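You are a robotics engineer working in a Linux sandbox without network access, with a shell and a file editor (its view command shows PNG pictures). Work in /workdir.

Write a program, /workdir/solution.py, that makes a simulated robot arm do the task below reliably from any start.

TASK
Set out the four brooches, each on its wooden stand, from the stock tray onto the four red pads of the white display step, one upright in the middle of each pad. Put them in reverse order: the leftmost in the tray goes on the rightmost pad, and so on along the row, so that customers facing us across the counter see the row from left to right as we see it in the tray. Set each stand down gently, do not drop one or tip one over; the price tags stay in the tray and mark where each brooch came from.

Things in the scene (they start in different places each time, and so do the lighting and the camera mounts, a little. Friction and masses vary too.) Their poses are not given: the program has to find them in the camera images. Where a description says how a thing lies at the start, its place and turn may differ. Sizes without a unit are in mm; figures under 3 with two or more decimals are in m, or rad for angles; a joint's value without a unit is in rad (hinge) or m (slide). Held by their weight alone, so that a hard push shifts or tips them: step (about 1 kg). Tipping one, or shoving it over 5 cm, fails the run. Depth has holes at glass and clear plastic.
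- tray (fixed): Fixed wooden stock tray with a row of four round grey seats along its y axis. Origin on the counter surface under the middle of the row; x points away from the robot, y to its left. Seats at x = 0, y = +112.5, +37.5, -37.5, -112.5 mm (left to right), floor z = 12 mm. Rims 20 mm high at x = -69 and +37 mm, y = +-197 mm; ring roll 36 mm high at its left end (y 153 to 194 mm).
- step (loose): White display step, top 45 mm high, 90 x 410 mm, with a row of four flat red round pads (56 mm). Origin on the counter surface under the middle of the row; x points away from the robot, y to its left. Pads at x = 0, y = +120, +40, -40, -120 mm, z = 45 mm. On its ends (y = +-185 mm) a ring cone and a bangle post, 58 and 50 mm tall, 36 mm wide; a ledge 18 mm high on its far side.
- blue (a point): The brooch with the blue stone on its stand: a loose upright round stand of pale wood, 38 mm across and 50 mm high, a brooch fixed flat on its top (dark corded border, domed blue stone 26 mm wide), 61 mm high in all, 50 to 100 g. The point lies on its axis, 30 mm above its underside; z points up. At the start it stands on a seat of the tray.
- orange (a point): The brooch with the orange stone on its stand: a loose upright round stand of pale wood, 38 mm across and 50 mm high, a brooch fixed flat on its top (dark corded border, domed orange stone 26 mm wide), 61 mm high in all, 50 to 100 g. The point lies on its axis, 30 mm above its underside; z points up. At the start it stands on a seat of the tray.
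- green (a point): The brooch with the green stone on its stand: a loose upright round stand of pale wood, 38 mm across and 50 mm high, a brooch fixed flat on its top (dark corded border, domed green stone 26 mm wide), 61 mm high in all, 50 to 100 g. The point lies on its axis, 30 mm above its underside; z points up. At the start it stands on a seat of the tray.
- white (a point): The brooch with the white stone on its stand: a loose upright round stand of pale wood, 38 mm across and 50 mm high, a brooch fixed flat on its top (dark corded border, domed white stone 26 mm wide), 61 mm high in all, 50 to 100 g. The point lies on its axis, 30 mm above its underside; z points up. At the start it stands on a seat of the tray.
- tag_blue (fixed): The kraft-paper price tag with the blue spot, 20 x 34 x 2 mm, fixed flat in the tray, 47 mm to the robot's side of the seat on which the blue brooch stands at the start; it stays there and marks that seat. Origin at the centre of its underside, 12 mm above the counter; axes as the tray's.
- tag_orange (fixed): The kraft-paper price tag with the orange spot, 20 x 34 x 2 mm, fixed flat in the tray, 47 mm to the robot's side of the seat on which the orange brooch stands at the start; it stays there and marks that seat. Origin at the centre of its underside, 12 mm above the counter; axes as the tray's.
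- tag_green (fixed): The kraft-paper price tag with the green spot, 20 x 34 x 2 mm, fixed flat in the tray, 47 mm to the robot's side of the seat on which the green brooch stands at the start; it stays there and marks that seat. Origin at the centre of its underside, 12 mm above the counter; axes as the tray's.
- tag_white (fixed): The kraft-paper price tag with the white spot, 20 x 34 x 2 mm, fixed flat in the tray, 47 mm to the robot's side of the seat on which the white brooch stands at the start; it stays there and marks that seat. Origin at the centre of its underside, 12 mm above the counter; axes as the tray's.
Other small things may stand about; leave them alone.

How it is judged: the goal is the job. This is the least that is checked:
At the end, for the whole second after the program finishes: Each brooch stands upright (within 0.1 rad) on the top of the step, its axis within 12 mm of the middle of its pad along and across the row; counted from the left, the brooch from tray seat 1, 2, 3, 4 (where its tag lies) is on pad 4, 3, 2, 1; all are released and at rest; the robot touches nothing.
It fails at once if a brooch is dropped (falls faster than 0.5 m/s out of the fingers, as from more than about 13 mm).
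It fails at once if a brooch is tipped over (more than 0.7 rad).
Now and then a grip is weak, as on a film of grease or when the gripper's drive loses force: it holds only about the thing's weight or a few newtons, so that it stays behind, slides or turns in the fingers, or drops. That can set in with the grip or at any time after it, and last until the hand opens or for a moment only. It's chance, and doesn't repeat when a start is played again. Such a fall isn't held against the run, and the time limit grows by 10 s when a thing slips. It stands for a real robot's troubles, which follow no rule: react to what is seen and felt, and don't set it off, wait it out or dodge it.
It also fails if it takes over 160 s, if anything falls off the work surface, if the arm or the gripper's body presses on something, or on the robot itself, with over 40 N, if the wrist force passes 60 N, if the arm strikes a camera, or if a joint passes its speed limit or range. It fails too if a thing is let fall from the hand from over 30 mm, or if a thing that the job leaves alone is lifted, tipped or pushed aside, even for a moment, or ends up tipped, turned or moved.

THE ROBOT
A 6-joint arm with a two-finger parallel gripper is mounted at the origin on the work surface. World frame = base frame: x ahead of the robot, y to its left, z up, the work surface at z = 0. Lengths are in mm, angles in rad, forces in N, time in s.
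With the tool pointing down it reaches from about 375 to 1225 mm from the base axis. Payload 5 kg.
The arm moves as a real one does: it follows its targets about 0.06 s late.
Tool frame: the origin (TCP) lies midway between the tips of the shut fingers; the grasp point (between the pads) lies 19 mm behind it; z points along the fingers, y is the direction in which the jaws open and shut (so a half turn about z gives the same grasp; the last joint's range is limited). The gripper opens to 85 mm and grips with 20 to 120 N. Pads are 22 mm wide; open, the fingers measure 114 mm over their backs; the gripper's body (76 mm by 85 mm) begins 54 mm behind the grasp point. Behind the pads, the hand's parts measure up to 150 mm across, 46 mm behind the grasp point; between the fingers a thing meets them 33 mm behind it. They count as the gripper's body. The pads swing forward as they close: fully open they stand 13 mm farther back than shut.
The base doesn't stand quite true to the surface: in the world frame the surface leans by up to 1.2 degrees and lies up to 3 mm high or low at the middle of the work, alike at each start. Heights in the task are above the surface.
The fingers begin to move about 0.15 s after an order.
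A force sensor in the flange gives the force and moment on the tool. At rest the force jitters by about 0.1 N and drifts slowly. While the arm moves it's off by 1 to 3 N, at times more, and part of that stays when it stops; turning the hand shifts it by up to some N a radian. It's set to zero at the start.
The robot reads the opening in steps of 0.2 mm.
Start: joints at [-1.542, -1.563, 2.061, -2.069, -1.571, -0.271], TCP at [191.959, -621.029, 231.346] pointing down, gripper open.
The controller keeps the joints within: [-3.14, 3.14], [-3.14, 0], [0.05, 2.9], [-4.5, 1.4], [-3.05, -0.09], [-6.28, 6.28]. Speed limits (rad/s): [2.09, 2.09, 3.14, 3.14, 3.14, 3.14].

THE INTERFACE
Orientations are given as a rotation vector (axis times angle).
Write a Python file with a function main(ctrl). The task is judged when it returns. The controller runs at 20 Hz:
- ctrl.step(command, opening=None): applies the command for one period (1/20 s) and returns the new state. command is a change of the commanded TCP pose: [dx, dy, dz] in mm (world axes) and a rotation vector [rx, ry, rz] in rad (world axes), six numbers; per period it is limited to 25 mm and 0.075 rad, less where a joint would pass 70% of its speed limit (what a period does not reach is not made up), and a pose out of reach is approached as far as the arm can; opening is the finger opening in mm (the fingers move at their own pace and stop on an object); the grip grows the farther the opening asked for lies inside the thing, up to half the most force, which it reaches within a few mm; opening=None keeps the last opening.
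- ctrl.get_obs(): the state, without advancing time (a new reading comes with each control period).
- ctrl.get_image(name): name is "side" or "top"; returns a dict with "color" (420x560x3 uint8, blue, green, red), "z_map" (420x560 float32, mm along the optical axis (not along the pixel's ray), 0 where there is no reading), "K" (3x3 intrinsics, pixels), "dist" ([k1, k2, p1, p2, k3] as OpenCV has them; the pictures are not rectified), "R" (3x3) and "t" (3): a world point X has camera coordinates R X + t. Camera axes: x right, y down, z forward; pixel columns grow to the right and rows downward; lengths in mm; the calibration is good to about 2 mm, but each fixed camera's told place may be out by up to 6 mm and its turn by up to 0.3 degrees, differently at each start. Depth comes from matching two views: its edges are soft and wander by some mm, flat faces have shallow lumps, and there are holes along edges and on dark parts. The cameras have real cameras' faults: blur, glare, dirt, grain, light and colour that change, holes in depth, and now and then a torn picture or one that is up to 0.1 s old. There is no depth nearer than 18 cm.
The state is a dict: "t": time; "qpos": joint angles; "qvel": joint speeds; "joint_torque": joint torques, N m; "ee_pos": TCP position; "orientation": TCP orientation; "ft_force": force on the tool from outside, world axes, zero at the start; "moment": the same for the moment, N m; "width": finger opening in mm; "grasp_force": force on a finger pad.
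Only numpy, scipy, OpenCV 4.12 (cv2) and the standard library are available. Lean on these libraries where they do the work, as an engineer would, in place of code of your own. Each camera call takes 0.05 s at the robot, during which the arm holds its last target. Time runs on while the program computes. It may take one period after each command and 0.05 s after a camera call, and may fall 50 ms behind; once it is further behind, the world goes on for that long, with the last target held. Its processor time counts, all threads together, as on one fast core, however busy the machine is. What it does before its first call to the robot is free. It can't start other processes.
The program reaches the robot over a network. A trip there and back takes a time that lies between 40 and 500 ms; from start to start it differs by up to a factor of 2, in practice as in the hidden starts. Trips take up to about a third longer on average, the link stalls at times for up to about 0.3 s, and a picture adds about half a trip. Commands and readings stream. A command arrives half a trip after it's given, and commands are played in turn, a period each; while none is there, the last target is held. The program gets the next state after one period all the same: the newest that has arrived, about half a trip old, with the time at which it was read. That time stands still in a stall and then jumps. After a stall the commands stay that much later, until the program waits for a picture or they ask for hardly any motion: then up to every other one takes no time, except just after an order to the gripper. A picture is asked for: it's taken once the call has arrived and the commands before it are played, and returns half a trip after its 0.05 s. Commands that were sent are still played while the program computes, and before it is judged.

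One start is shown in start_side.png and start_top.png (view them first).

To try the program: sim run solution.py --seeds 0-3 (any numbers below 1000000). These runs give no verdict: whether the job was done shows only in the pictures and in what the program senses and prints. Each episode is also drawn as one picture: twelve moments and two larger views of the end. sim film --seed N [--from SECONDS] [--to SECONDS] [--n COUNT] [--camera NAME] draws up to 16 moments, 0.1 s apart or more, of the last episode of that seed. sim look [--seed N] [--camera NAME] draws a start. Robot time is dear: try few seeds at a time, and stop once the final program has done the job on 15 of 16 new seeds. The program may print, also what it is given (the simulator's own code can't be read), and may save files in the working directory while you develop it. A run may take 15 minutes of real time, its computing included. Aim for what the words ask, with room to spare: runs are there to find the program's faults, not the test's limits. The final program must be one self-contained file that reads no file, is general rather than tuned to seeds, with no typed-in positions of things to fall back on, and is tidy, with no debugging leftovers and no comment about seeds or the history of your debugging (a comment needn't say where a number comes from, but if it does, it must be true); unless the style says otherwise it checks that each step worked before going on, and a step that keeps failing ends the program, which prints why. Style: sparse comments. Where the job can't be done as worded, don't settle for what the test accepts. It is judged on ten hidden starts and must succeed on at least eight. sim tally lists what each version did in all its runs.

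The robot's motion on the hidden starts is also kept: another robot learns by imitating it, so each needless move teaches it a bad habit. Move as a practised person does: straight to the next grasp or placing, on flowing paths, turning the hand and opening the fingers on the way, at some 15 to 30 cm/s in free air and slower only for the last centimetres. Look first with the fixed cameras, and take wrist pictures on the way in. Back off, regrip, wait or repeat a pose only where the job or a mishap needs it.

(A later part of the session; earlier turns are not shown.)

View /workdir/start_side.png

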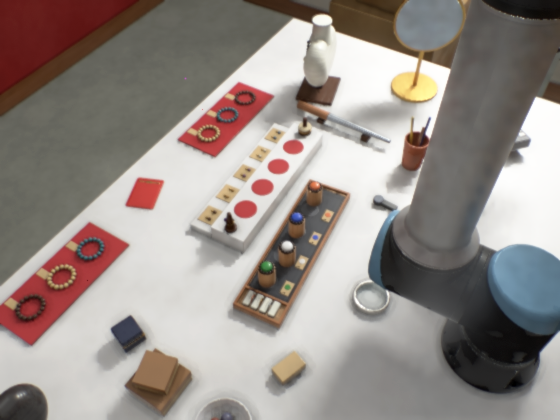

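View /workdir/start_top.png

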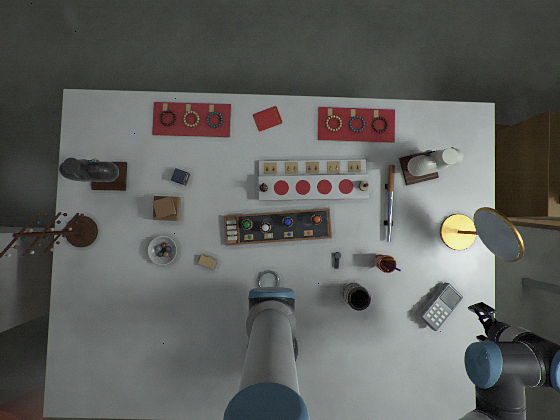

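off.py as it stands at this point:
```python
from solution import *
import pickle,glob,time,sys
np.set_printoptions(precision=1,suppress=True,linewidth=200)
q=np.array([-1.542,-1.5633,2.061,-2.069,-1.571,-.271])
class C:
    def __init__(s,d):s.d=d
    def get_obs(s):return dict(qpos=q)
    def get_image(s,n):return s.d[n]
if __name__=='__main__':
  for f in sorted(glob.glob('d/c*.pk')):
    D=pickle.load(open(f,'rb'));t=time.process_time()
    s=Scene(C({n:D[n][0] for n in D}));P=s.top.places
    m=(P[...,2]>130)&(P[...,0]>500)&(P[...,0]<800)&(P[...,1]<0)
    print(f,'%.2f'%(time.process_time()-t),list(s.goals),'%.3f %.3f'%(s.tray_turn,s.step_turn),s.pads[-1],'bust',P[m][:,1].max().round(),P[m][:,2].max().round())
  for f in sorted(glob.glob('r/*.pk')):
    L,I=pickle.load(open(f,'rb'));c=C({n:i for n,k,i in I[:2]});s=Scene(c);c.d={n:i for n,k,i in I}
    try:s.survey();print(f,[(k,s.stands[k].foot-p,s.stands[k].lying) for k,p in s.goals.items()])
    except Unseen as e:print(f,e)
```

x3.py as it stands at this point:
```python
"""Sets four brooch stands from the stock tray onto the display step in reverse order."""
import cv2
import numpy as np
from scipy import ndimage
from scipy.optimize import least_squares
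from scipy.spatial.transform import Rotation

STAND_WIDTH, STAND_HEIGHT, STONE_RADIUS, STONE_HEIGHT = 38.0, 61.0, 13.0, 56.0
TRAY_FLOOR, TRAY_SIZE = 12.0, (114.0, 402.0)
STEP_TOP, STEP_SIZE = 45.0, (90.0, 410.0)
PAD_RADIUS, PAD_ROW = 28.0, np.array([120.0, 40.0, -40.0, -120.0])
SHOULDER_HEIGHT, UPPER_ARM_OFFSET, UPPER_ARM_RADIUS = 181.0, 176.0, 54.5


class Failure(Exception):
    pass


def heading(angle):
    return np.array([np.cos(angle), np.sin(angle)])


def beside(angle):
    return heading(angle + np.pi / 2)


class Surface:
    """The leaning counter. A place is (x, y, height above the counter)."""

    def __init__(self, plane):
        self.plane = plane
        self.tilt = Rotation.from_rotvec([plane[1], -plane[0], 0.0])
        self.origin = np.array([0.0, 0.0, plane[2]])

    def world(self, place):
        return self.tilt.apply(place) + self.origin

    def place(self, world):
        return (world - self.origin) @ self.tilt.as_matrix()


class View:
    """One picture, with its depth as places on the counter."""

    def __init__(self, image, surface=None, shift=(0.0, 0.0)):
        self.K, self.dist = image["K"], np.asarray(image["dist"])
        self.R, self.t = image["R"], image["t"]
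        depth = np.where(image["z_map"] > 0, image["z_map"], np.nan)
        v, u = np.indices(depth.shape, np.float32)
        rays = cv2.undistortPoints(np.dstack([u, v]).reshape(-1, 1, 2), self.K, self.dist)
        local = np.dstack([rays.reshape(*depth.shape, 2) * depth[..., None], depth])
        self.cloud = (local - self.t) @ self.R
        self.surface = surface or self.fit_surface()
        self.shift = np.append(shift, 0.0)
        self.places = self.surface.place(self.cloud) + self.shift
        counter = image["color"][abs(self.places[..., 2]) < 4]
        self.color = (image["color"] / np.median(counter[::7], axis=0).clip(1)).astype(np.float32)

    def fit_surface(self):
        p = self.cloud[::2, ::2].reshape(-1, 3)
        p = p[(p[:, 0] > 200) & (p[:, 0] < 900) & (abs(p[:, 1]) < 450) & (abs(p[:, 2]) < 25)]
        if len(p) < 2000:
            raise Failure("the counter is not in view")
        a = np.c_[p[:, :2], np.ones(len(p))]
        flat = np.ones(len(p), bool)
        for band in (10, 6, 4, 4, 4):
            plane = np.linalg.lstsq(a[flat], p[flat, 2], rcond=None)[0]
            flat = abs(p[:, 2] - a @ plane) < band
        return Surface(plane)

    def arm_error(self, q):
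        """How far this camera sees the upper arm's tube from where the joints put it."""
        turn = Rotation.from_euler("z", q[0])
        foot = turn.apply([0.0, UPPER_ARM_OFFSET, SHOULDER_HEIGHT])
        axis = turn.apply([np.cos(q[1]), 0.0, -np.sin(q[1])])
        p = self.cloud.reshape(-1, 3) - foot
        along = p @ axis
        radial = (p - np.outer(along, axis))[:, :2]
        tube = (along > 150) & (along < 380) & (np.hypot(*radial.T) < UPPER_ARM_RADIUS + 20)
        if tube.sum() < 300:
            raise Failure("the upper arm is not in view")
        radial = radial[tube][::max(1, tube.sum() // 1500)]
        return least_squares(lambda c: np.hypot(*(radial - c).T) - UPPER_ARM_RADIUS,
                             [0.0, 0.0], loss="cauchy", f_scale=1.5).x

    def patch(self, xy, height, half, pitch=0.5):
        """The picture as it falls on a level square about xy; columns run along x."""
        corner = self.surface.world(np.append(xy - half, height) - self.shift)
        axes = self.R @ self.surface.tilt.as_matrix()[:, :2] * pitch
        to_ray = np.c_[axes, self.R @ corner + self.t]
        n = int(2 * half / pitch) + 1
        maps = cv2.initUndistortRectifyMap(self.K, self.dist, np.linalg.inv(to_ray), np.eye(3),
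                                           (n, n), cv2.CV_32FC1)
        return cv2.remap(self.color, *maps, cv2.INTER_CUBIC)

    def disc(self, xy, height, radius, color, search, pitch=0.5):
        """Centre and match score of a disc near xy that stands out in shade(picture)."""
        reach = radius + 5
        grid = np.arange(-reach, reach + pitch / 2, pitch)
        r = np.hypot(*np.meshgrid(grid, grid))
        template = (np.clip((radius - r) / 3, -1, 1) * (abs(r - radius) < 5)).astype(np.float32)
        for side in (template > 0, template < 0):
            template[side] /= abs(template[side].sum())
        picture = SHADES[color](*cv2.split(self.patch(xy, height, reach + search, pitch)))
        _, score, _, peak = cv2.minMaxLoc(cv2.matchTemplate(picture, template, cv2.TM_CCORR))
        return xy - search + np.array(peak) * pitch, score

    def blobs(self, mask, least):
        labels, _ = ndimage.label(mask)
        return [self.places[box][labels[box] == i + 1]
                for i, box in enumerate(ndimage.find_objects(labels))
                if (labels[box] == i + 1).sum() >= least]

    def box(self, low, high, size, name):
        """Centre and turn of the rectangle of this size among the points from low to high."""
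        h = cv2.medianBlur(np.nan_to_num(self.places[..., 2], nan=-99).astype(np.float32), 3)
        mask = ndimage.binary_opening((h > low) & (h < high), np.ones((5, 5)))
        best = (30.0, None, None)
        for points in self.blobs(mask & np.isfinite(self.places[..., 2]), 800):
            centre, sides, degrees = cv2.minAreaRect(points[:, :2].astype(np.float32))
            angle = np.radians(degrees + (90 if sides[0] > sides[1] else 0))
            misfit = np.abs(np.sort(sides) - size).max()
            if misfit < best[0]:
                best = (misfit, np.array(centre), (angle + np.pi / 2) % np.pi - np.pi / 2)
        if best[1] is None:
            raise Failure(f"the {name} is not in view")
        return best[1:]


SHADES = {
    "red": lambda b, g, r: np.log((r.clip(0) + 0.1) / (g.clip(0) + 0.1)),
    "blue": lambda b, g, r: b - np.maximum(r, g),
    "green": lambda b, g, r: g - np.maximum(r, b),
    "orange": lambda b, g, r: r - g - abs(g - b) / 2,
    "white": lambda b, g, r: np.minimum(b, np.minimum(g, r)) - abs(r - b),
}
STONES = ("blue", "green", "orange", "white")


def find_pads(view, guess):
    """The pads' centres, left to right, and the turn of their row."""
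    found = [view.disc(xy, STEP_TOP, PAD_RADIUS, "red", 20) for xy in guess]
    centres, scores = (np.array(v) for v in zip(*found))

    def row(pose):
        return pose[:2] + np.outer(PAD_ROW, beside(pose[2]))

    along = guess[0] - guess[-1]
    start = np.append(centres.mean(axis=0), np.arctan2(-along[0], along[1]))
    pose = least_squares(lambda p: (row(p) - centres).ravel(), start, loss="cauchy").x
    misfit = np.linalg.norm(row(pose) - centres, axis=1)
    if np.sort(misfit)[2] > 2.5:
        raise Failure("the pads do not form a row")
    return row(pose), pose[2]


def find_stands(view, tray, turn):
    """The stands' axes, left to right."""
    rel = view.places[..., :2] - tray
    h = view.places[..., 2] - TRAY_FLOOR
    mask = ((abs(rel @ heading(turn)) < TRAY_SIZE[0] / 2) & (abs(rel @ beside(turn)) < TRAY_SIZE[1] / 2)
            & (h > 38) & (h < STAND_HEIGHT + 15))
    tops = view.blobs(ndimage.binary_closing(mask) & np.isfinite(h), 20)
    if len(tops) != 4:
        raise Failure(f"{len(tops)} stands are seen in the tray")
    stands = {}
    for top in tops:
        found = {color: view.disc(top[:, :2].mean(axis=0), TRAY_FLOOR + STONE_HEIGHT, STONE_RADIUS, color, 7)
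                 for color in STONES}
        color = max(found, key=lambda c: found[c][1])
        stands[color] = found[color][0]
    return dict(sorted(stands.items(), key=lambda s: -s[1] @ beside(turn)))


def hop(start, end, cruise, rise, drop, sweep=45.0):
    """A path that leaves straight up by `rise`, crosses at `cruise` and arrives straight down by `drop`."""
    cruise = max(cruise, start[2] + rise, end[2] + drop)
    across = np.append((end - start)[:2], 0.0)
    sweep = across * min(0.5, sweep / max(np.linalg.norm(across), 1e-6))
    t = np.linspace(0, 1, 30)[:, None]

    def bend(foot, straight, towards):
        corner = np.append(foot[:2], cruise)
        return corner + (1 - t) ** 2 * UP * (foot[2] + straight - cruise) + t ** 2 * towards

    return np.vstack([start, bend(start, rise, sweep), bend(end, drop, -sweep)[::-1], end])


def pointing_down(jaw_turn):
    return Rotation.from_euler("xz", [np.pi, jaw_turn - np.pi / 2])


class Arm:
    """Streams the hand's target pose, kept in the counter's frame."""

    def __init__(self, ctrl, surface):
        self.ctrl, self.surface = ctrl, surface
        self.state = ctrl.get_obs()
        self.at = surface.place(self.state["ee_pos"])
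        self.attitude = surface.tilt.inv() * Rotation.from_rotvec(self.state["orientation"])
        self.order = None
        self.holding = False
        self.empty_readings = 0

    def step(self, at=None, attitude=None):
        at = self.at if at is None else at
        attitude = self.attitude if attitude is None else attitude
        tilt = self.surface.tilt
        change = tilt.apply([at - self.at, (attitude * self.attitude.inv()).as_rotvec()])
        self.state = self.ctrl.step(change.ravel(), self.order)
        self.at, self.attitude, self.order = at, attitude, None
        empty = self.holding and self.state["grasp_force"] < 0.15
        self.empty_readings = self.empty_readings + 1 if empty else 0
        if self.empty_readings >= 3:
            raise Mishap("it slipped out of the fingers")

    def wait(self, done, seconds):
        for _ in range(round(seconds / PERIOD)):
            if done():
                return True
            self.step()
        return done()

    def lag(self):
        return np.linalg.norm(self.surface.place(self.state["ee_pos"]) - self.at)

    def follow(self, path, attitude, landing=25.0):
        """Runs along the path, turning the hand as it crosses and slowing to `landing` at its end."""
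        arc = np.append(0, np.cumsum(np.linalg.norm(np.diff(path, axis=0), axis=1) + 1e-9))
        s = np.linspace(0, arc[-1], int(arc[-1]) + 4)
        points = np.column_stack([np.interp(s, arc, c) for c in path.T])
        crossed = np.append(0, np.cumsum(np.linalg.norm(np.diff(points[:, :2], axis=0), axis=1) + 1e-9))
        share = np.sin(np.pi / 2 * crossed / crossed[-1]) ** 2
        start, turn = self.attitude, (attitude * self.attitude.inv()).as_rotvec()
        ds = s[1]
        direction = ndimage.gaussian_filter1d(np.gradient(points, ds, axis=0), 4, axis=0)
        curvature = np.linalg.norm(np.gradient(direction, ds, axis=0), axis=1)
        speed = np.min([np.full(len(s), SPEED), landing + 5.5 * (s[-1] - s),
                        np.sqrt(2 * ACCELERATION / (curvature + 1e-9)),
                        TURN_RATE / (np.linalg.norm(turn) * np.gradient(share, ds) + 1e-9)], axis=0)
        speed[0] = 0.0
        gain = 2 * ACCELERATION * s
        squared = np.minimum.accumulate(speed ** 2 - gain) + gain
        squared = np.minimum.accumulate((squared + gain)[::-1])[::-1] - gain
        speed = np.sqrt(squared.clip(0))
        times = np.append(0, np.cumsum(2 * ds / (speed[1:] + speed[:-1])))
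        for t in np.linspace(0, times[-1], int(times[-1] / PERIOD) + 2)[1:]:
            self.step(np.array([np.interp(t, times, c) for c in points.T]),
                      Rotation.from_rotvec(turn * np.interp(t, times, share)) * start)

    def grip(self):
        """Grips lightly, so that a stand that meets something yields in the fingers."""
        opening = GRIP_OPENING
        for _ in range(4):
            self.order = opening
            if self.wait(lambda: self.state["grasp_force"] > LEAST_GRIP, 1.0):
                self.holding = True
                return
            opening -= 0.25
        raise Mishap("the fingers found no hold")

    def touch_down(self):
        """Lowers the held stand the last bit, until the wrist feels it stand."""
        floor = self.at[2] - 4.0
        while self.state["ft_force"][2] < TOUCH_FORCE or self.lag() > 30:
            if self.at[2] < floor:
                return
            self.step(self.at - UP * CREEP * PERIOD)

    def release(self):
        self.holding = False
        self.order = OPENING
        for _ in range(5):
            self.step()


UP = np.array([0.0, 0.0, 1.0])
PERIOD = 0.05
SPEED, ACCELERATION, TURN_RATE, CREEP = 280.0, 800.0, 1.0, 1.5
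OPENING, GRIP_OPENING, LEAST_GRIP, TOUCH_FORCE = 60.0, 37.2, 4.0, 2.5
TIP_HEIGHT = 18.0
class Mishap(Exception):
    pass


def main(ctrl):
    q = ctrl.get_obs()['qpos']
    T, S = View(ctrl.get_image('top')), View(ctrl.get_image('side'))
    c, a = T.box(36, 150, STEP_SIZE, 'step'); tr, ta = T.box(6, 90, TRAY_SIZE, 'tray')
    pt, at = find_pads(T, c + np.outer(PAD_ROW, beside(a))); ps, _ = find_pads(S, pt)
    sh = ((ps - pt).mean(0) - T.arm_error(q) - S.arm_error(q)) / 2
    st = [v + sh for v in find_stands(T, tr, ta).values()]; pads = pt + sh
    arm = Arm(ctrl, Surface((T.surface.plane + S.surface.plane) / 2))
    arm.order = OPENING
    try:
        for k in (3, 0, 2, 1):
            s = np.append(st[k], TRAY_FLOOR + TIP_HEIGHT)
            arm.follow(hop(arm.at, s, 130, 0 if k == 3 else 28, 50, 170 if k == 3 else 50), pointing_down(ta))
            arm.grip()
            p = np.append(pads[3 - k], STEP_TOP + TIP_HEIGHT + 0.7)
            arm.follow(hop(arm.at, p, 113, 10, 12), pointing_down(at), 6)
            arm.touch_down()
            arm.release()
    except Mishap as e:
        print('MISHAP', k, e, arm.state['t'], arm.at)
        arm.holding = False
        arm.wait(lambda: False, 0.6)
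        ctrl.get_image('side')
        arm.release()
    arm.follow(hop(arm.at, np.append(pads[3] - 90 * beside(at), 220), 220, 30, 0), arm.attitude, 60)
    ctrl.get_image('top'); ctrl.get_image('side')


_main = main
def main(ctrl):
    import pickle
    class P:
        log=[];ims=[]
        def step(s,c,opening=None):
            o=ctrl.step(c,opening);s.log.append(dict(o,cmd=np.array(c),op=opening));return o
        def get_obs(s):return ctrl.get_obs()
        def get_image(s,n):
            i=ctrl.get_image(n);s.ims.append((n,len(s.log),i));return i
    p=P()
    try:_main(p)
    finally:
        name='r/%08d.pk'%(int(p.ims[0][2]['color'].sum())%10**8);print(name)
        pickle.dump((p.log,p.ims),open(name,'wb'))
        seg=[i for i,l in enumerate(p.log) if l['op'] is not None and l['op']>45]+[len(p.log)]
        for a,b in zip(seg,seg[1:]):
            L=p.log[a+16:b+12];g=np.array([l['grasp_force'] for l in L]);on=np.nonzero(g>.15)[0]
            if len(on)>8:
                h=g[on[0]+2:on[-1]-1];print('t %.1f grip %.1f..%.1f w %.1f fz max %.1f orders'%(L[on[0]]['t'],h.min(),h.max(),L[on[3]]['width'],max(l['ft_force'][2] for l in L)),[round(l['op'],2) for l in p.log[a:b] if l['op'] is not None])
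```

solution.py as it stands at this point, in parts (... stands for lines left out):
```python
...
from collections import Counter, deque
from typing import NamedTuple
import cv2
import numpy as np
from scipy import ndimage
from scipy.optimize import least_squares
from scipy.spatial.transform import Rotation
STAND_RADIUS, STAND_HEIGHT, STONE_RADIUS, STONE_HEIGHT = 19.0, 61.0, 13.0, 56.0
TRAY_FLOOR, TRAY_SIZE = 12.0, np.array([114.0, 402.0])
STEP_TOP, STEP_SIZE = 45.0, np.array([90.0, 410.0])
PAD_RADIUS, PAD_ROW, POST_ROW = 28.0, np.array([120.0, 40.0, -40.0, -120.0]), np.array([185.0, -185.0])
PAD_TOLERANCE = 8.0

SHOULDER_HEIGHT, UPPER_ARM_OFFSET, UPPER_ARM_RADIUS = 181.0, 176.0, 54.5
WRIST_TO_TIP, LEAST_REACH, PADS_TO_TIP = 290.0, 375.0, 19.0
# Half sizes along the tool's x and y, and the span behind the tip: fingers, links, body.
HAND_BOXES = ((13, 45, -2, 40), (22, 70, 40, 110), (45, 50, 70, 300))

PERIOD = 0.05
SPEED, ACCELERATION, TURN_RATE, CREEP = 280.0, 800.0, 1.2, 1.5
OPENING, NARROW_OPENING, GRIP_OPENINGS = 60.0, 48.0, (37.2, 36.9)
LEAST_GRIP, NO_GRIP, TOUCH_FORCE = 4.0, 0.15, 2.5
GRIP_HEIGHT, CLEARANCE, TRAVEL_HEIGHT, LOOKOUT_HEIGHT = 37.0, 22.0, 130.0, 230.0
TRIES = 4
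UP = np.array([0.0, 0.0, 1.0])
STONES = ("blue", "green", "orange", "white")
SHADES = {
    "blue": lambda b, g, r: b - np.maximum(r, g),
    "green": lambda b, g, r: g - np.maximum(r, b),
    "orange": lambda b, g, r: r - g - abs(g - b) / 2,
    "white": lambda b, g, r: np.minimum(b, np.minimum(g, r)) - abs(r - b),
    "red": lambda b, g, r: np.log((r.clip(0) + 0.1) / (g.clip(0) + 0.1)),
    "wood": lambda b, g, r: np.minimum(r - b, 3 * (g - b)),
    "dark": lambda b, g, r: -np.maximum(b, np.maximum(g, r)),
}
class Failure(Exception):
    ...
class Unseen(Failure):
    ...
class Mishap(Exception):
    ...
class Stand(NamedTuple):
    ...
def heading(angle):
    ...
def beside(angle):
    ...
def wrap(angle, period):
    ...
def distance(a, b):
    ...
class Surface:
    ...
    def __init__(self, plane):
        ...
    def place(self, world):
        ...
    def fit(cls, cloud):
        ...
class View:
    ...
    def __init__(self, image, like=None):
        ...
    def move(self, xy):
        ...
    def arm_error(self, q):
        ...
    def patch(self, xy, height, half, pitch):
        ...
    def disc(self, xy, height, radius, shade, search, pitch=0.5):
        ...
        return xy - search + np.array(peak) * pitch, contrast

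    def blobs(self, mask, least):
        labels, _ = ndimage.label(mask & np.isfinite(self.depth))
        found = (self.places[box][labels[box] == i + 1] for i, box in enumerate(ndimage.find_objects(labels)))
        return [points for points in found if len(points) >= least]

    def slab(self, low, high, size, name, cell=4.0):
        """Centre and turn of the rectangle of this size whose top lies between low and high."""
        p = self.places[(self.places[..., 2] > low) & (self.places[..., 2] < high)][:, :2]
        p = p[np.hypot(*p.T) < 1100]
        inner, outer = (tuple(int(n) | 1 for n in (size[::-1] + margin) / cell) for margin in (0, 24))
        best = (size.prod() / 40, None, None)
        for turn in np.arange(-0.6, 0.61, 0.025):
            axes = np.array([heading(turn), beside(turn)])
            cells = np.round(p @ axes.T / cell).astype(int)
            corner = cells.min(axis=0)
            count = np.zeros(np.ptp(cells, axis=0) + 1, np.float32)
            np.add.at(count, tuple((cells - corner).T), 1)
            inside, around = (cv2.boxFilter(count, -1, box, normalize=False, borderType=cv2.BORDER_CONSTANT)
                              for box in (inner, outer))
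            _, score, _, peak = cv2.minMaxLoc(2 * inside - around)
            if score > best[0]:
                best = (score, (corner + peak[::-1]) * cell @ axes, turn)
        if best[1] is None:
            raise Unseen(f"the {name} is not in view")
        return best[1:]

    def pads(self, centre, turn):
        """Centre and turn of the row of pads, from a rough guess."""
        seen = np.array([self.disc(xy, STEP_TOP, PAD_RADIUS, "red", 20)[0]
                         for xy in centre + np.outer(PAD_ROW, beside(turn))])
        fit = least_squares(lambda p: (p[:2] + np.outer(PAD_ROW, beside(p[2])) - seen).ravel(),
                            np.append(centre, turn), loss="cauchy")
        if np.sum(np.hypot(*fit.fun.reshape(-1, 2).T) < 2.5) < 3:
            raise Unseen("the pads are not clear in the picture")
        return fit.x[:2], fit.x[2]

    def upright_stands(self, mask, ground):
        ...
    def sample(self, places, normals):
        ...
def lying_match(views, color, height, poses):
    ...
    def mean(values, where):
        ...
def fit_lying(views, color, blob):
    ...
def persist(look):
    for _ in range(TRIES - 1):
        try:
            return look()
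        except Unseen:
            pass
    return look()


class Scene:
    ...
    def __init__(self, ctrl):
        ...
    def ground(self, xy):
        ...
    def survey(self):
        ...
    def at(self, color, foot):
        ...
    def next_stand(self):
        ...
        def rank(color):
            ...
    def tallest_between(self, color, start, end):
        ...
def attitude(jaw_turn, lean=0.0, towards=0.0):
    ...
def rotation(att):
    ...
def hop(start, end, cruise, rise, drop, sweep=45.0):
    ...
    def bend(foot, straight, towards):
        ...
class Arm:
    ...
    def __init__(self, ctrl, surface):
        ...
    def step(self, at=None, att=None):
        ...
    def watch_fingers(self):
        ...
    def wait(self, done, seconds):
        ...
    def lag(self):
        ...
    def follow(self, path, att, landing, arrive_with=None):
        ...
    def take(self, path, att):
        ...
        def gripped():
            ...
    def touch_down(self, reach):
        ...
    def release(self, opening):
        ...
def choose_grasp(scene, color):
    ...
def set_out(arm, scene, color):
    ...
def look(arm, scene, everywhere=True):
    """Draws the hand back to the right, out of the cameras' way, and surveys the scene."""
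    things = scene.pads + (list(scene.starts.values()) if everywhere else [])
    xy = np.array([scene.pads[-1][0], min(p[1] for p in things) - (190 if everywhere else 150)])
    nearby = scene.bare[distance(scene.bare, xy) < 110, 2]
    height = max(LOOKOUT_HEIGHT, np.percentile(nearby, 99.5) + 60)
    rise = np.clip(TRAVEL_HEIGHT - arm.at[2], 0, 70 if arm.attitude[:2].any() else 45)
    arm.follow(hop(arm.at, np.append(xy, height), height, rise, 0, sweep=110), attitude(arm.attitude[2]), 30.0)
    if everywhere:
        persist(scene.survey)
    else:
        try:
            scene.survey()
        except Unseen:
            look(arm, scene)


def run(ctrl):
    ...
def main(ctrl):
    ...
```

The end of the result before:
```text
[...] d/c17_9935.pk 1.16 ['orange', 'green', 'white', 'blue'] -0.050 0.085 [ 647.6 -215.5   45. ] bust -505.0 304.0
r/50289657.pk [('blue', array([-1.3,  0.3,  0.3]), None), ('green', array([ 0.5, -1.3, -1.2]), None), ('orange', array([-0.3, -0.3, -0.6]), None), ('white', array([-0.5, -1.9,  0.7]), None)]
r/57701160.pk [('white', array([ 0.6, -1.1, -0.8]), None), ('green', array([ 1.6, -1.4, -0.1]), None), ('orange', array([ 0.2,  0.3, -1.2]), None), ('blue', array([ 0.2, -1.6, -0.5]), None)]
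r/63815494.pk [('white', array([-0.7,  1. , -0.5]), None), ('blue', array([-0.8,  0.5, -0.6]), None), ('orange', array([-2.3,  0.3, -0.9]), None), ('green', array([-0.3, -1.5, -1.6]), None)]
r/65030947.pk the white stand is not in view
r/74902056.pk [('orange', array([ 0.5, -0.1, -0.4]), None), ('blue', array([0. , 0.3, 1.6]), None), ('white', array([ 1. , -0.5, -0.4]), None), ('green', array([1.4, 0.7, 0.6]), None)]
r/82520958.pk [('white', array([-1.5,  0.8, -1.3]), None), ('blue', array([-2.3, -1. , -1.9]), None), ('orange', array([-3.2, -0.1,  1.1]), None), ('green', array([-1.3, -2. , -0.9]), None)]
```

```bash
cd /workdir; python3 - <<'E'
s=open('solution.py').read()
s=s.replace('''np.append(centre, turn), loss="cauchy")
''','''np.append(np.median(seen - np.outer(PAD_ROW, beside(turn)), axis=0), turn),
                            x_scale=[1, 1, 0.01], loss="cauchy")
''').replace("return fit.x[:2], fit.x[2]","return fit.x[:2], wrap(fit.x[2], np.pi)")
s=s.replace('''    xy = np.array([scene.pads[-1][0], min(p[1] for p in things) - (190 if everywhere else 150)])
''','''    in_sight = min(p[1] for p in things) - (110 if everywhere else 40)
    camera = -scene.top.t @ scene.top.R
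    nearness = (LOOKOUT_HEIGHT + WRIST_TO_TIP - STEP_TOP) / (camera[2] - STEP_TOP)
    xy = np.array([scene.pads[-1][0], in_sight + nearness * (camera[1] - in_sight) - WRIST_HALF_WIDTH])
''').replace("WRIST_TO_TIP, LEAST_REACH, PADS_TO_TIP = 290.0, 375.0, 19.0","WRIST_TO_TIP, WRIST_HALF_WIDTH, LEAST_REACH, PADS_TO_TIP = 290.0, 120.0, 375.0, 19.0")
s=s.replace("for _ in range(TRIES - 1):","for _ in range(LOOKS - 1):").replace("TRIES = 4","TRIES, LOOKS = 4, 6")
open('solution.py','w').write(s)
E
cat > pr.py <<'E'
from off import *
import cProfile,pstats
cv2.setNumThreads(1)
D=pickle.load(open('d/c03_0.pk','rb'));c=C({n:D[n][0] for n in D});Scene(c)
t=time.process_time();cProfile.run('Scene(c)','p');print(time.process_time()-t);pstats.Stats('p').sort_stats('cumtime').print_stats(22)
E
python3 pr.py | cut -c1-150
```

```text
1.0573574719999996
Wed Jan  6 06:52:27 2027    p

         17558 function calls (17534 primitive calls) in 0.689 seconds

   Ordered by: cumulative time
   List reduced from 325 to 22 due to restriction <22>

   ncalls  tottime  percall  cumtime  percall filename:lineno(function)
        1    0.000    0.000    0.689    0.689 {built-in method builtins.exec}
        1    0.001    0.001    0.689    0.689 <string>:1(<module>)
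        1    0.014    0.014    0.687    0.687 /workdir/solution.py:270(__init__)
        2    0.038    0.019    0.258    0.129 /workdir/solution.py:168(slab)
       28    0.008    0.000    0.211    0.008 /workdir/solution.py:151(disc)
       28    0.166    0.006    0.166    0.006 {matchTemplate}
        1    0.000    0.000    0.103    0.103 /workdir/solution.py:200(upright_stands)
        2    0.000    0.000    0.100    0.050 /workdir/solution.py:189(pads)
      294    0.000    0.000    0.090    0.000 /workdir/solution.py:180(<genexpr>)
        2    0.021    0.011    0.090    0.045 /workdir/solution.py:105(__init__)
      196    0.090    0.000    0.090    0.000 {boxFilter}
       98    0.072    0.001    0.072    0.001 {method 'at' of 'numpy.ufunc' objects}
      678    0.071    0.000    0.071    0.000 {method 'reduce' of 'numpy.ufunc' objects}
       48    0.015    0.000    0.058    0.001 /workdir/solution.py:71(distance)
        2    0.040    0.020    0.040    0.020 {undistortPoints}
        2    0.016    0.008    0.038    0.019 /workdir/solution.py:130(arm_error)
       28    0.001    0.000    0.025    0.001 /workdir/solution.py:143(patch)
```

```bash
cd /workdir; python3 - <<'E'
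s=open('solution.py').read()
s=s.replace("name, cell=4.0","name, cell=5.0").replace("np.arange(-0.6, 0.61, 0.025)","np.arange(-0.51, 0.52, 0.03)")
s=s.replace("p = p[np.hypot(*p.T) < 1100]","p = p[(p[:, 0] > 200) & (np.hypot(*p.T) < 1100)]")
s=s.replace('''            cells = np.round(p @ axes.T / cell).astype(int)
            corner = cells.min(axis=0)
            count = np.zeros(np.ptp(cells, axis=0) + 1, np.float32)
            np.add.at(count, tuple((cells - corner).T), 1)
''','''            cells = np.round(axes @ p.T / cell).astype(int)
            corner, shape = cells.min(axis=1), np.ptp(cells, axis=1) + 1
            index = np.ravel_multi_index(cells - corner[:, None], shape)
            count = np.bincount(index, minlength=shape.prod()).reshape(shape).astype(np.float32)
''').replace("for margin in (0, 24))","for margin in (0, 30))")
s=s.replace('''        inner, outer = (''','''        if len(p) < 500:
            raise Unseen(f"the {name} is not in view")
        inner, outer = (''')
open('solution.py','w').write(s)
E
python3 off.py | cut -c1-130
cat > mk.sh <<'E'
# mk.sh out "{carry index: (steps after lift start, opening)}"
python3 - "$1" "$2" <<'P'
import sys
h=open('harness.txt').read().replace("        def step(s,c,opening=None):\n","""        n=-1;k=None
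        def step(s,c,opening=None):
            if opening==37.2:s.n+=1;s.k=-1
            if s.k==-1 and c[2]>.2:s.k=0
            if s.k is not None and s.k>=0:
                for when,op in INJ.get(s.n,()):
                    if s.k==when:opening=op;print('inject',s.n,op,s.log[-1]['t'])
                s.k+=1
""")
open(sys.argv[1],'w').write(open('solution.py').read()+"\nINJ="+sys.argv[2]+h)
P
E
sh mk.sh i1.py "{0:[(0,38.2)],2:[(20,45)]}"; sim run i1.py --seeds 30-31
```

```text
d/c00_0.pk 1.43 ['blue', 'green', 'orange', 'white'] 0.000 -0.083 [631.1 -92.5  45. ] bust -526.0 306.0
d/c01_0.pk 1.83 ['white', 'blue', 'orange', 'green'] -0.090 -0.104 [617.3   2.5  45. ] bust -502.0 305.0
d/c02_0.pk 0.89 ['green', 'white', 'blue', 'orange'] -0.120 0.054 [656.   31.8  45. ] bust -579.0 303.0
d/c03_0.pk 0.81 ['white', 'blue', 'orange', 'green'] 0.090 -0.021 [ 625.  -223.1   45. ] bust -519.0 305.0
d/c04_0.pk 1.16 ['white', 'orange', 'green', 'blue'] -0.090 -0.080 [ 651.8 -247.8   45. ] bust -510.0 300.0
d/c05_0.pk 1.25 ['green', 'white', 'orange', 'blue'] -0.060 -0.110 [ 638.3 -239.6   45. ] bust -477.0 301.0
d/c06_1584.pk 0.82 ['orange', 'white', 'blue', 'green'] -0.030 -0.041 [ 633.6 -124.    45. ] bust -504.0 307.0
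d/c07_6294.pk 0.82 ['green', 'orange', 'white', 'blue'] 0.060 0.103 [655.  -21.1  45. ] bust -527.0 305.0
d/c08_4197.pk 0.82 ['orange', 'green', 'white', 'blue'] 0.060 -0.031 [ 652.7 -180.9   45. ] bust -577.0 302.0
d/c09_3015.pk 0.81 ['blue', 'orange', 'green', 'white'] -0.060 0.080 [677.3  -8.7  45. ] bust -518.0 308.0
d/c10_4416.pk 0.82 ['green', 'white', 'orange', 'blue'] -0.090 0.081 [ 635.  -130.9   45. ] bust -535.0 301.0
d/c11_4989.pk 0.93 ['orange', 'blue', 'white', 'green'] -0.060 -0.119 [612.8 -45.2  45. ] bust -584.0 304.0
d/c12_4281.pk 0.83 ['blue', 'green', 'orange', 'white'] -0.090 -0.091 [ 605.5 -245.7   45. ] bust -519.0 304.0
d/c13_2039.pk 0.85 ['green', 'blue', 'orange', 'white'] -0.120 -0.086 [619.7   6.7  45. ] bust -545.0 305.0
d/c14_3519.pk 1.19 ['blue', 'green', 'white', 'orange'] 0.090 0.055 [621.7 -20.8  45. ] bust -561.0 308.0
d/c15_485.pk 0.84 ['green', 'white', 'blue', 'orange'] -0.120 -0.038 [ 651.7 -252.9   45. ] bust -533.0 307.0
d/c16_6731.pk 0.85 ['orange', 'white', 'blue', 'green'] -0.030 0.028 [ 636.1 -240.4   45. ] bust -537.0 306.0
d/c17_9935.pk 0.85 ['orange', 'green', 'white', 'blue'] -0.060 0.085 [ 647.6 -215.5   45. ] bust -505.0 304.0
r/50289657.pk [('blue', array([-1.3,  0.2,  0.3]), None), ('green', array([ 0.5, -1.4, -1.2]), None), ('orange', array([-0.2, -0.3
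r/57701160.pk [('white', array([ 0.3, -1.1, -0.8]), None), ('green', array([ 1.5, -1.4, -0.1]), None), ('orange', array([ 0.2,  0.
r/63815494.pk [('white', array([-0.8,  1. , -0.5]), None), ('blue', array([-0.8,  0.5, -0.6]), None), ('orange', array([-2.3,  0.3
r/65030947.pk the white stand is not in view
r/74902056.pk [('orange', array([ 0.5, -0.1, -0.4]), None), ('blue', array([0. , 0.4, 1.6]), None), ('white', array([ 1. , -0.4, -
r/82520958.pk [('white', array([-1.7,  0.8, -1.3]), None), ('blue', array([-2.4, -1. , -1.9]), None), ('orange', array([-3.2, -0.1
seed 30: ran (35.84 s, 2.02 s of it while the program computed)
  peaks (forces smoothed over 0.04 s; joint_speed as a share of its limit): {'wrist_N': 10.21, 'joint_speed': 0.29}
  printed:
    inject 0 38.2 5.8667
    orange stand: it slipped out of the fingers
    inject 2 45 18.1167
    white stand: it slipped out of the fingers
    done; mm from the middle of each pad: {'white': 3.3, 'green': 1.7, 'blue': 3.3, 'orange': 2.5}
    r/73950427.pk
    t 5.9 grip 15.8..15.8 w 37.4 fz max 2.5 orders [60.0, 37.2, 38.2]
    t 11.2 grip 14.9..15.6 w 37.4 fz max 9.1 orders [60.0, 37.2]
    t 17.2 grip 14.0..14.1 w 37.4 fz max 4.1 orders [60.0, 37.2, 45]
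    t 24.2 grip 16.1..16.8 w 37.4 fz max 9.5 orders [60.0, 37.2]
    t 29.5 grip 7.5..8.6 w 37.3 fz max 10.2 orders [60.0, 37.2]
seed 31: ran (40.23 s, 2.17 s of it while the program computed)
  peaks (forces smoothed over 0.04 s; joint_speed as a share of its limit): {'wrist_N': 10.98, 'joint_speed': 0.36}
  printed:
    inject 0 38.2 6.175
    white stand: it slipped out of the fingers
    inject 2 45 17.7167
    blue stand: it slipped out of the fingers
    done; mm from the middle of each pad: {'blue': 2.7, 'green': 1.3, 'orange': 3.4, 'white': 1.1}
    r/68186815.pk
    t 6.2 grip 9.9..9.9 w 37.4 fz max 2.8 orders [60.0, 37.2, 38.2]
    t 11.5 grip 9.9..11.0 w 37.4 fz max 9.8 orders [60.0, 37.2]
    t 16.7 grip 16.1..16.1 w 37.4 fz max 4.1 orders [60.0, 37.2, 45]
    t 23.0 grip 16.1..17.0 w 37.4 fz max 11.1 orders [60.0, 37.2]
    t 28.8 grip 16.3..17.1 w 37.6 fz max 9.9 orders [60.0, 37.2]
    t 33.4 grip 10.0..11.1 w 37.4 fz max 9.9 orders [60.0, 37.2]
seed 30 drawn, picture: /workdir/pics/film_28_30.png
seed 31 drawn, picture: /workdir/pics/film_28_31.png
2 run
```

View /workdir/pics/film_28_30.png

View /workdir/pics/film_28_31.png

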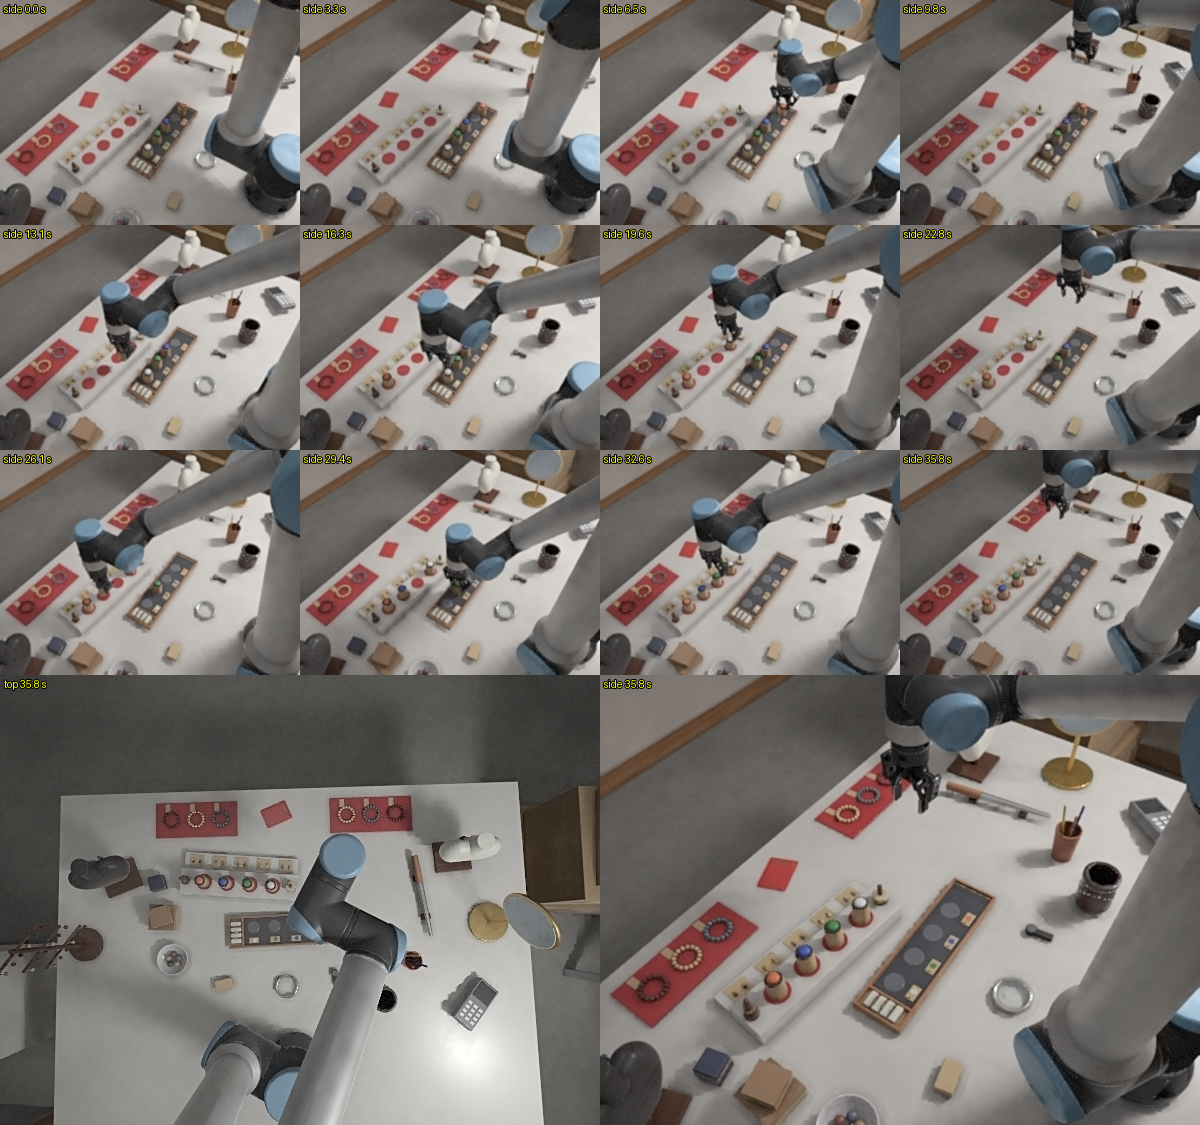

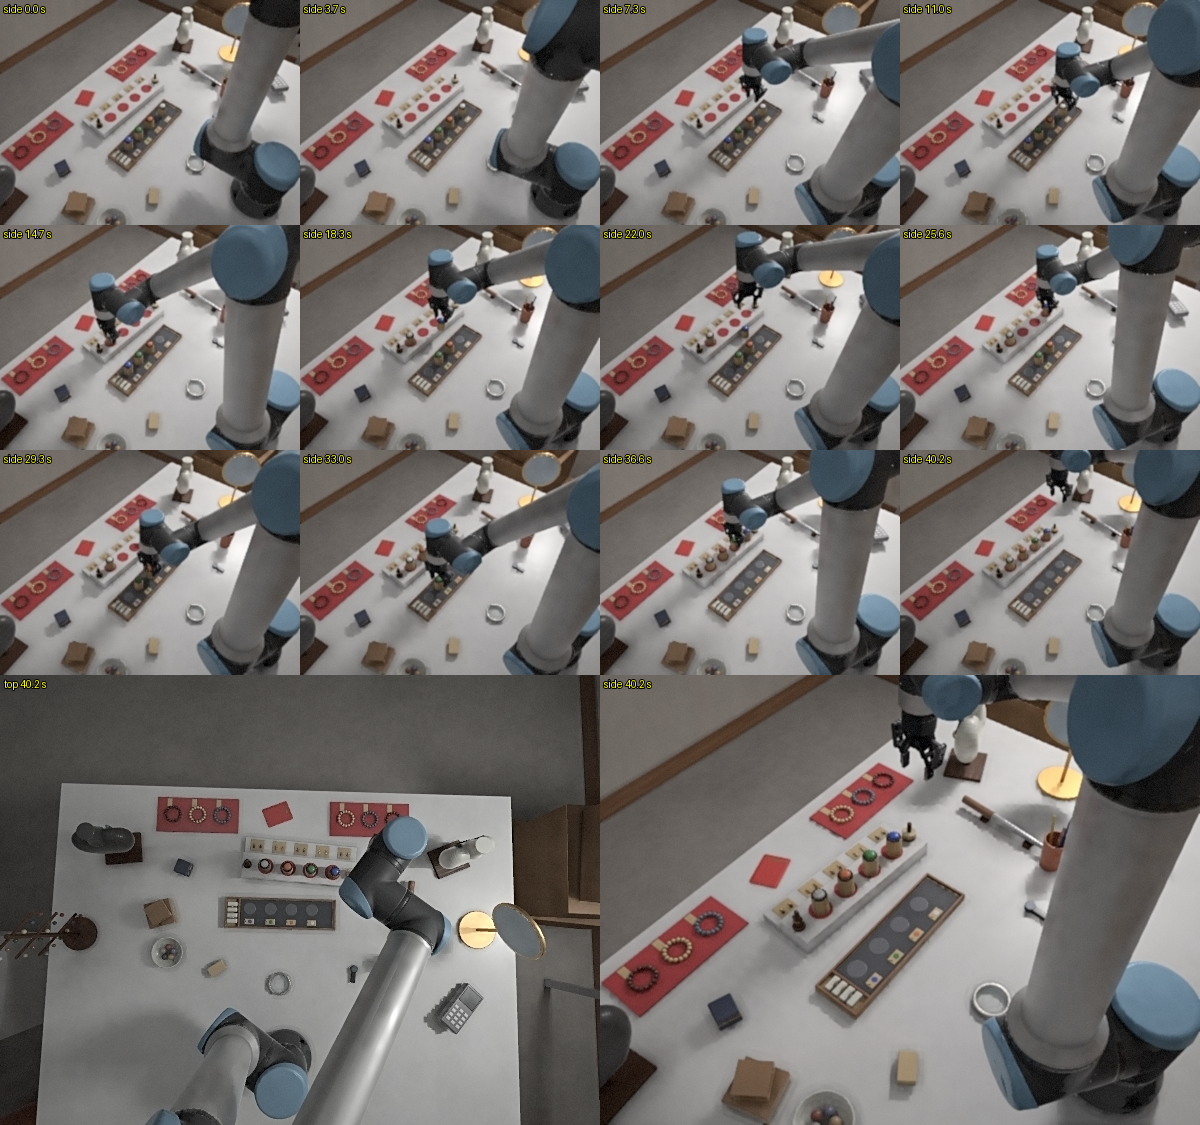

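```bash
cd /workdir; python3 - <<'E'
s=open('harness.txt').read()
s=s.replace("    p=P()\n","""    p=P()
    import sys;sv=Scene.survey
    def survey(self):
        try:sv(self)
        finally:print('   survey %.1f'%p.log[-1]['t'],[(c,s.foot.round().tolist(),s.lying and round(s.lying,2)) for c,s in self.stands.items() if not(self.at(c,self.goals[c]) or self.at(c,self.starts[c]))])
    Scene.survey=survey
""")
open('harness.txt','w').write(s)
E
sh mk.sh i1.py "{0:[(9,45)],2:[(12,45)],4:[(7,45)]}"; sed -i '1a import os; os.environ["OPENBLAS_NUM_THREADS"]="1"' i1.py; sim run i1.py --seeds 32-34
```

```text
seed 32: ran (13.64 s, 1.55 s of it while the program computed)
  peaks (forces smoothed over 0.04 s; joint_speed as a share of its limit): {'wrist_N': 4.68, 'joint_speed': 0.28}
  printed:
    inject 0 45 6.375
    white stand: it slipped out of the fingers
       survey 9.1 [('white', [562.0, -159.0, 17.0], np.float64(1.88))]
       survey 9.1 [('white', [566.0, -158.0, 17.0], np.float64(1.98))]
    stopped: the hand has no room to take the white stand
    r/68997641.pk
    t 5.9 grip 10.2..10.2 w 37.4 fz max 3.6 orders [60.0, 37.2, 45]
seed 33: ran (30.72 s, 1.82 s of it while the program computed)
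  peaks (forces smoothed over 0.04 s; joint_speed as a share of its limit): {'wrist_N': 7.02, 'joint_speed': 0.47}
  printed:
    inject 0 45 5.5417
    orange stand: it slipped out of the fingers
       survey 7.7 [('orange', [532.0, -217.0, 31.0], np.float64(3.03))]
       survey 7.7 [('orange', [531.0, -218.0, 31.0], np.float64(2.99))]
       survey 20.9 []
    inject 2 45 25.05
    green stand: it slipped out of the fingers
       survey 27.1 [('green', [556.0, -104.0, 18.0], np.float64(-0.06))]
       survey 27.1 [('green', [556.0, -102.0, 16.0], np.float64(-0.16))]
    stopped: the hand has no room to take the green stand
    r/42921420.pk
    t 5.1 grip 10.8..10.8 w 37.4 fz max 4.7 orders [60.0, 37.2, 45]
    t 12.9 grip 8.6..11.1 w 37.4 fz max 6.8 orders [60.0, 37.2]
    t 24.4 grip 8.7..8.7 w 37.4 fz max 2.2 orders [60.0, 37.2, 45]
seed 34: ran (12.79 s, 1.38 s of it while the program computed)
  peaks (forces smoothed over 0.04 s; joint_speed as a share of its limit): {'wrist_N': 4.67, 'joint_speed': 0.29}
  printed:
    inject 0 45 6.15
    white stand: it slipped out of the fingers
       survey 8.5 [('white', [468.0, -98.0, 30.0], np.float64(2.71))]
       survey 8.5 [('white', [466.0, -102.0, 30.0], np.float64(2.65))]
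    stopped: the hand has no room to take the white stand
    r/98208356.pk
    t 5.7 grip 17.6..17.7 w 37.6 fz max 6.1 orders [60.0, 37.2, 45]
seed 32 drawn, picture: /workdir/pics/film_31_32.png
seed 33 drawn, picture: /workdir/pics/film_31_33.png
seed 34 drawn, picture: /workdir/pics/film_31_34.png
3 run
```

```bash
cd /workdir; cat > ly.py <<'E'
from off import *
rows=[]
for f in sys.argv[1:]:
    L,I=pickle.load(open('r/%s.pk'%f,'rb'));c=C({n:i for n,k,i in I[:2]});s=Scene(c)
    for j in range(2,len(I)-1):
      if I[j][0]=='top' and I[j+1][0]=='side' and I[j-1][0]=='side' and I[j-1][1]==I[j][1]:
        c.d={'top':I[j][2],'side':I[j+1][2]}
        try:s.survey()
        except Unseen as e:pass
        T,S=View(I[j][2],s.top),View(I[j+1][2],s.side)
        for k,st in s.stands.items():
            if st.lying is None:continue
            m=st.foot[:2]+heading(st.lying)*30;r=[]
            for V in (T,S):
                p=(V.patch(m,st.foot[2],110,.5)*200).clip(0,255).astype(np.uint8)
                q_=[st.foot[:2]+heading(st.lying)*a+beside(st.lying)*b for a,b in((0,19),(50,19),(61,0),(50,-19),(0,-19))]
                cv2.polylines(p,[((np.array(q_)-m+110)*2).astype(np.int32)],True,(0,255,255));r.append(p)
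            rows.append(np.vstack(r));print(f,k,st)
            try:print('   ',choose_grasp(s,k))
            except Failure as e:print('   ',e)
cv2.imwrite('o.png',np.hstack(rows))
E
python3 ly.py 68997641 42921420 98208356
```

View /workdir/o.png

```bash
cd /workdir; sim film --seed 33 --from 10.5 --to 20 --n 16 --camera side
```

```text
68997641 white Stand(foot=array([ 566.1, -157.7,   16.8]), lying=np.float64(1.984955592153876))
    the hand has no room to take the white stand
42921420 orange Stand(foot=array([ 530.7, -218.3,   30.7]), lying=np.float64(2.987433388230814))
    (array([ 508.5, -214.9,   20.2]), array([-0.1, -0.5,  1.4]), array([-0. ,  1. ,  1.6]))
42921420 green Stand(foot=array([ 556.5, -101.6,   16.5]), lying=np.float64(-0.16))
    the hand has no room to take the green stand
98208356 white Stand(foot=array([ 465.8, -101.7,   29.8]), lying=np.float64(2.6532741228718346))
    the hand has no room to take the white stand
```

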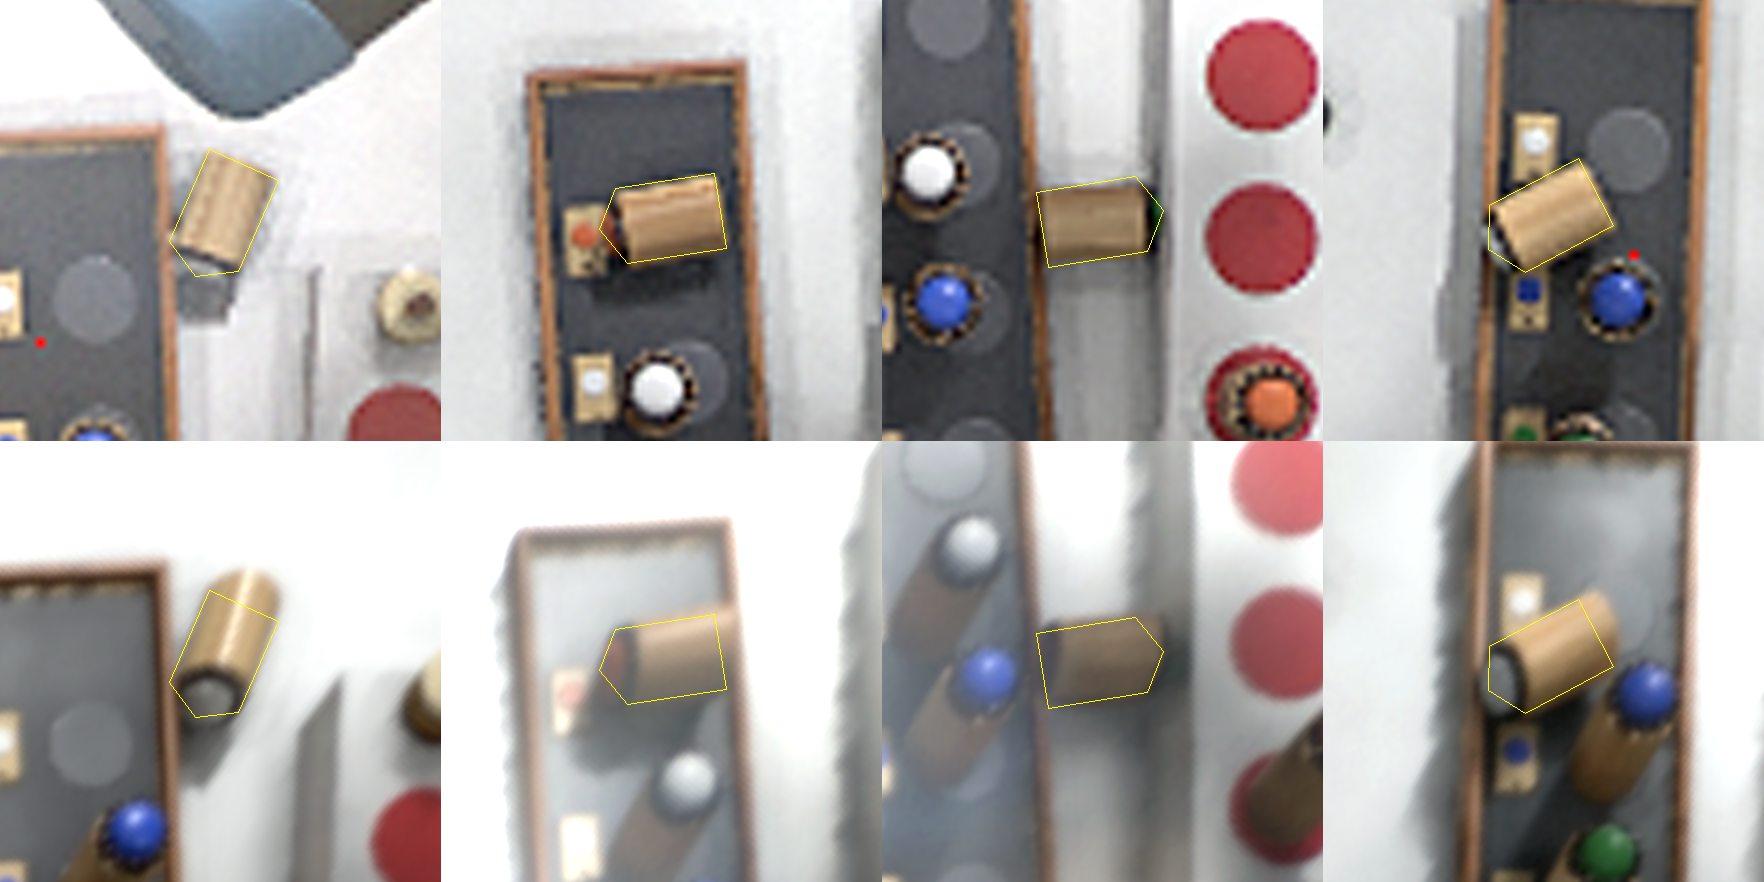

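```text
picture: /workdir/pics/part_0_33.png
```

View /workdir/pics/part_0_33.png

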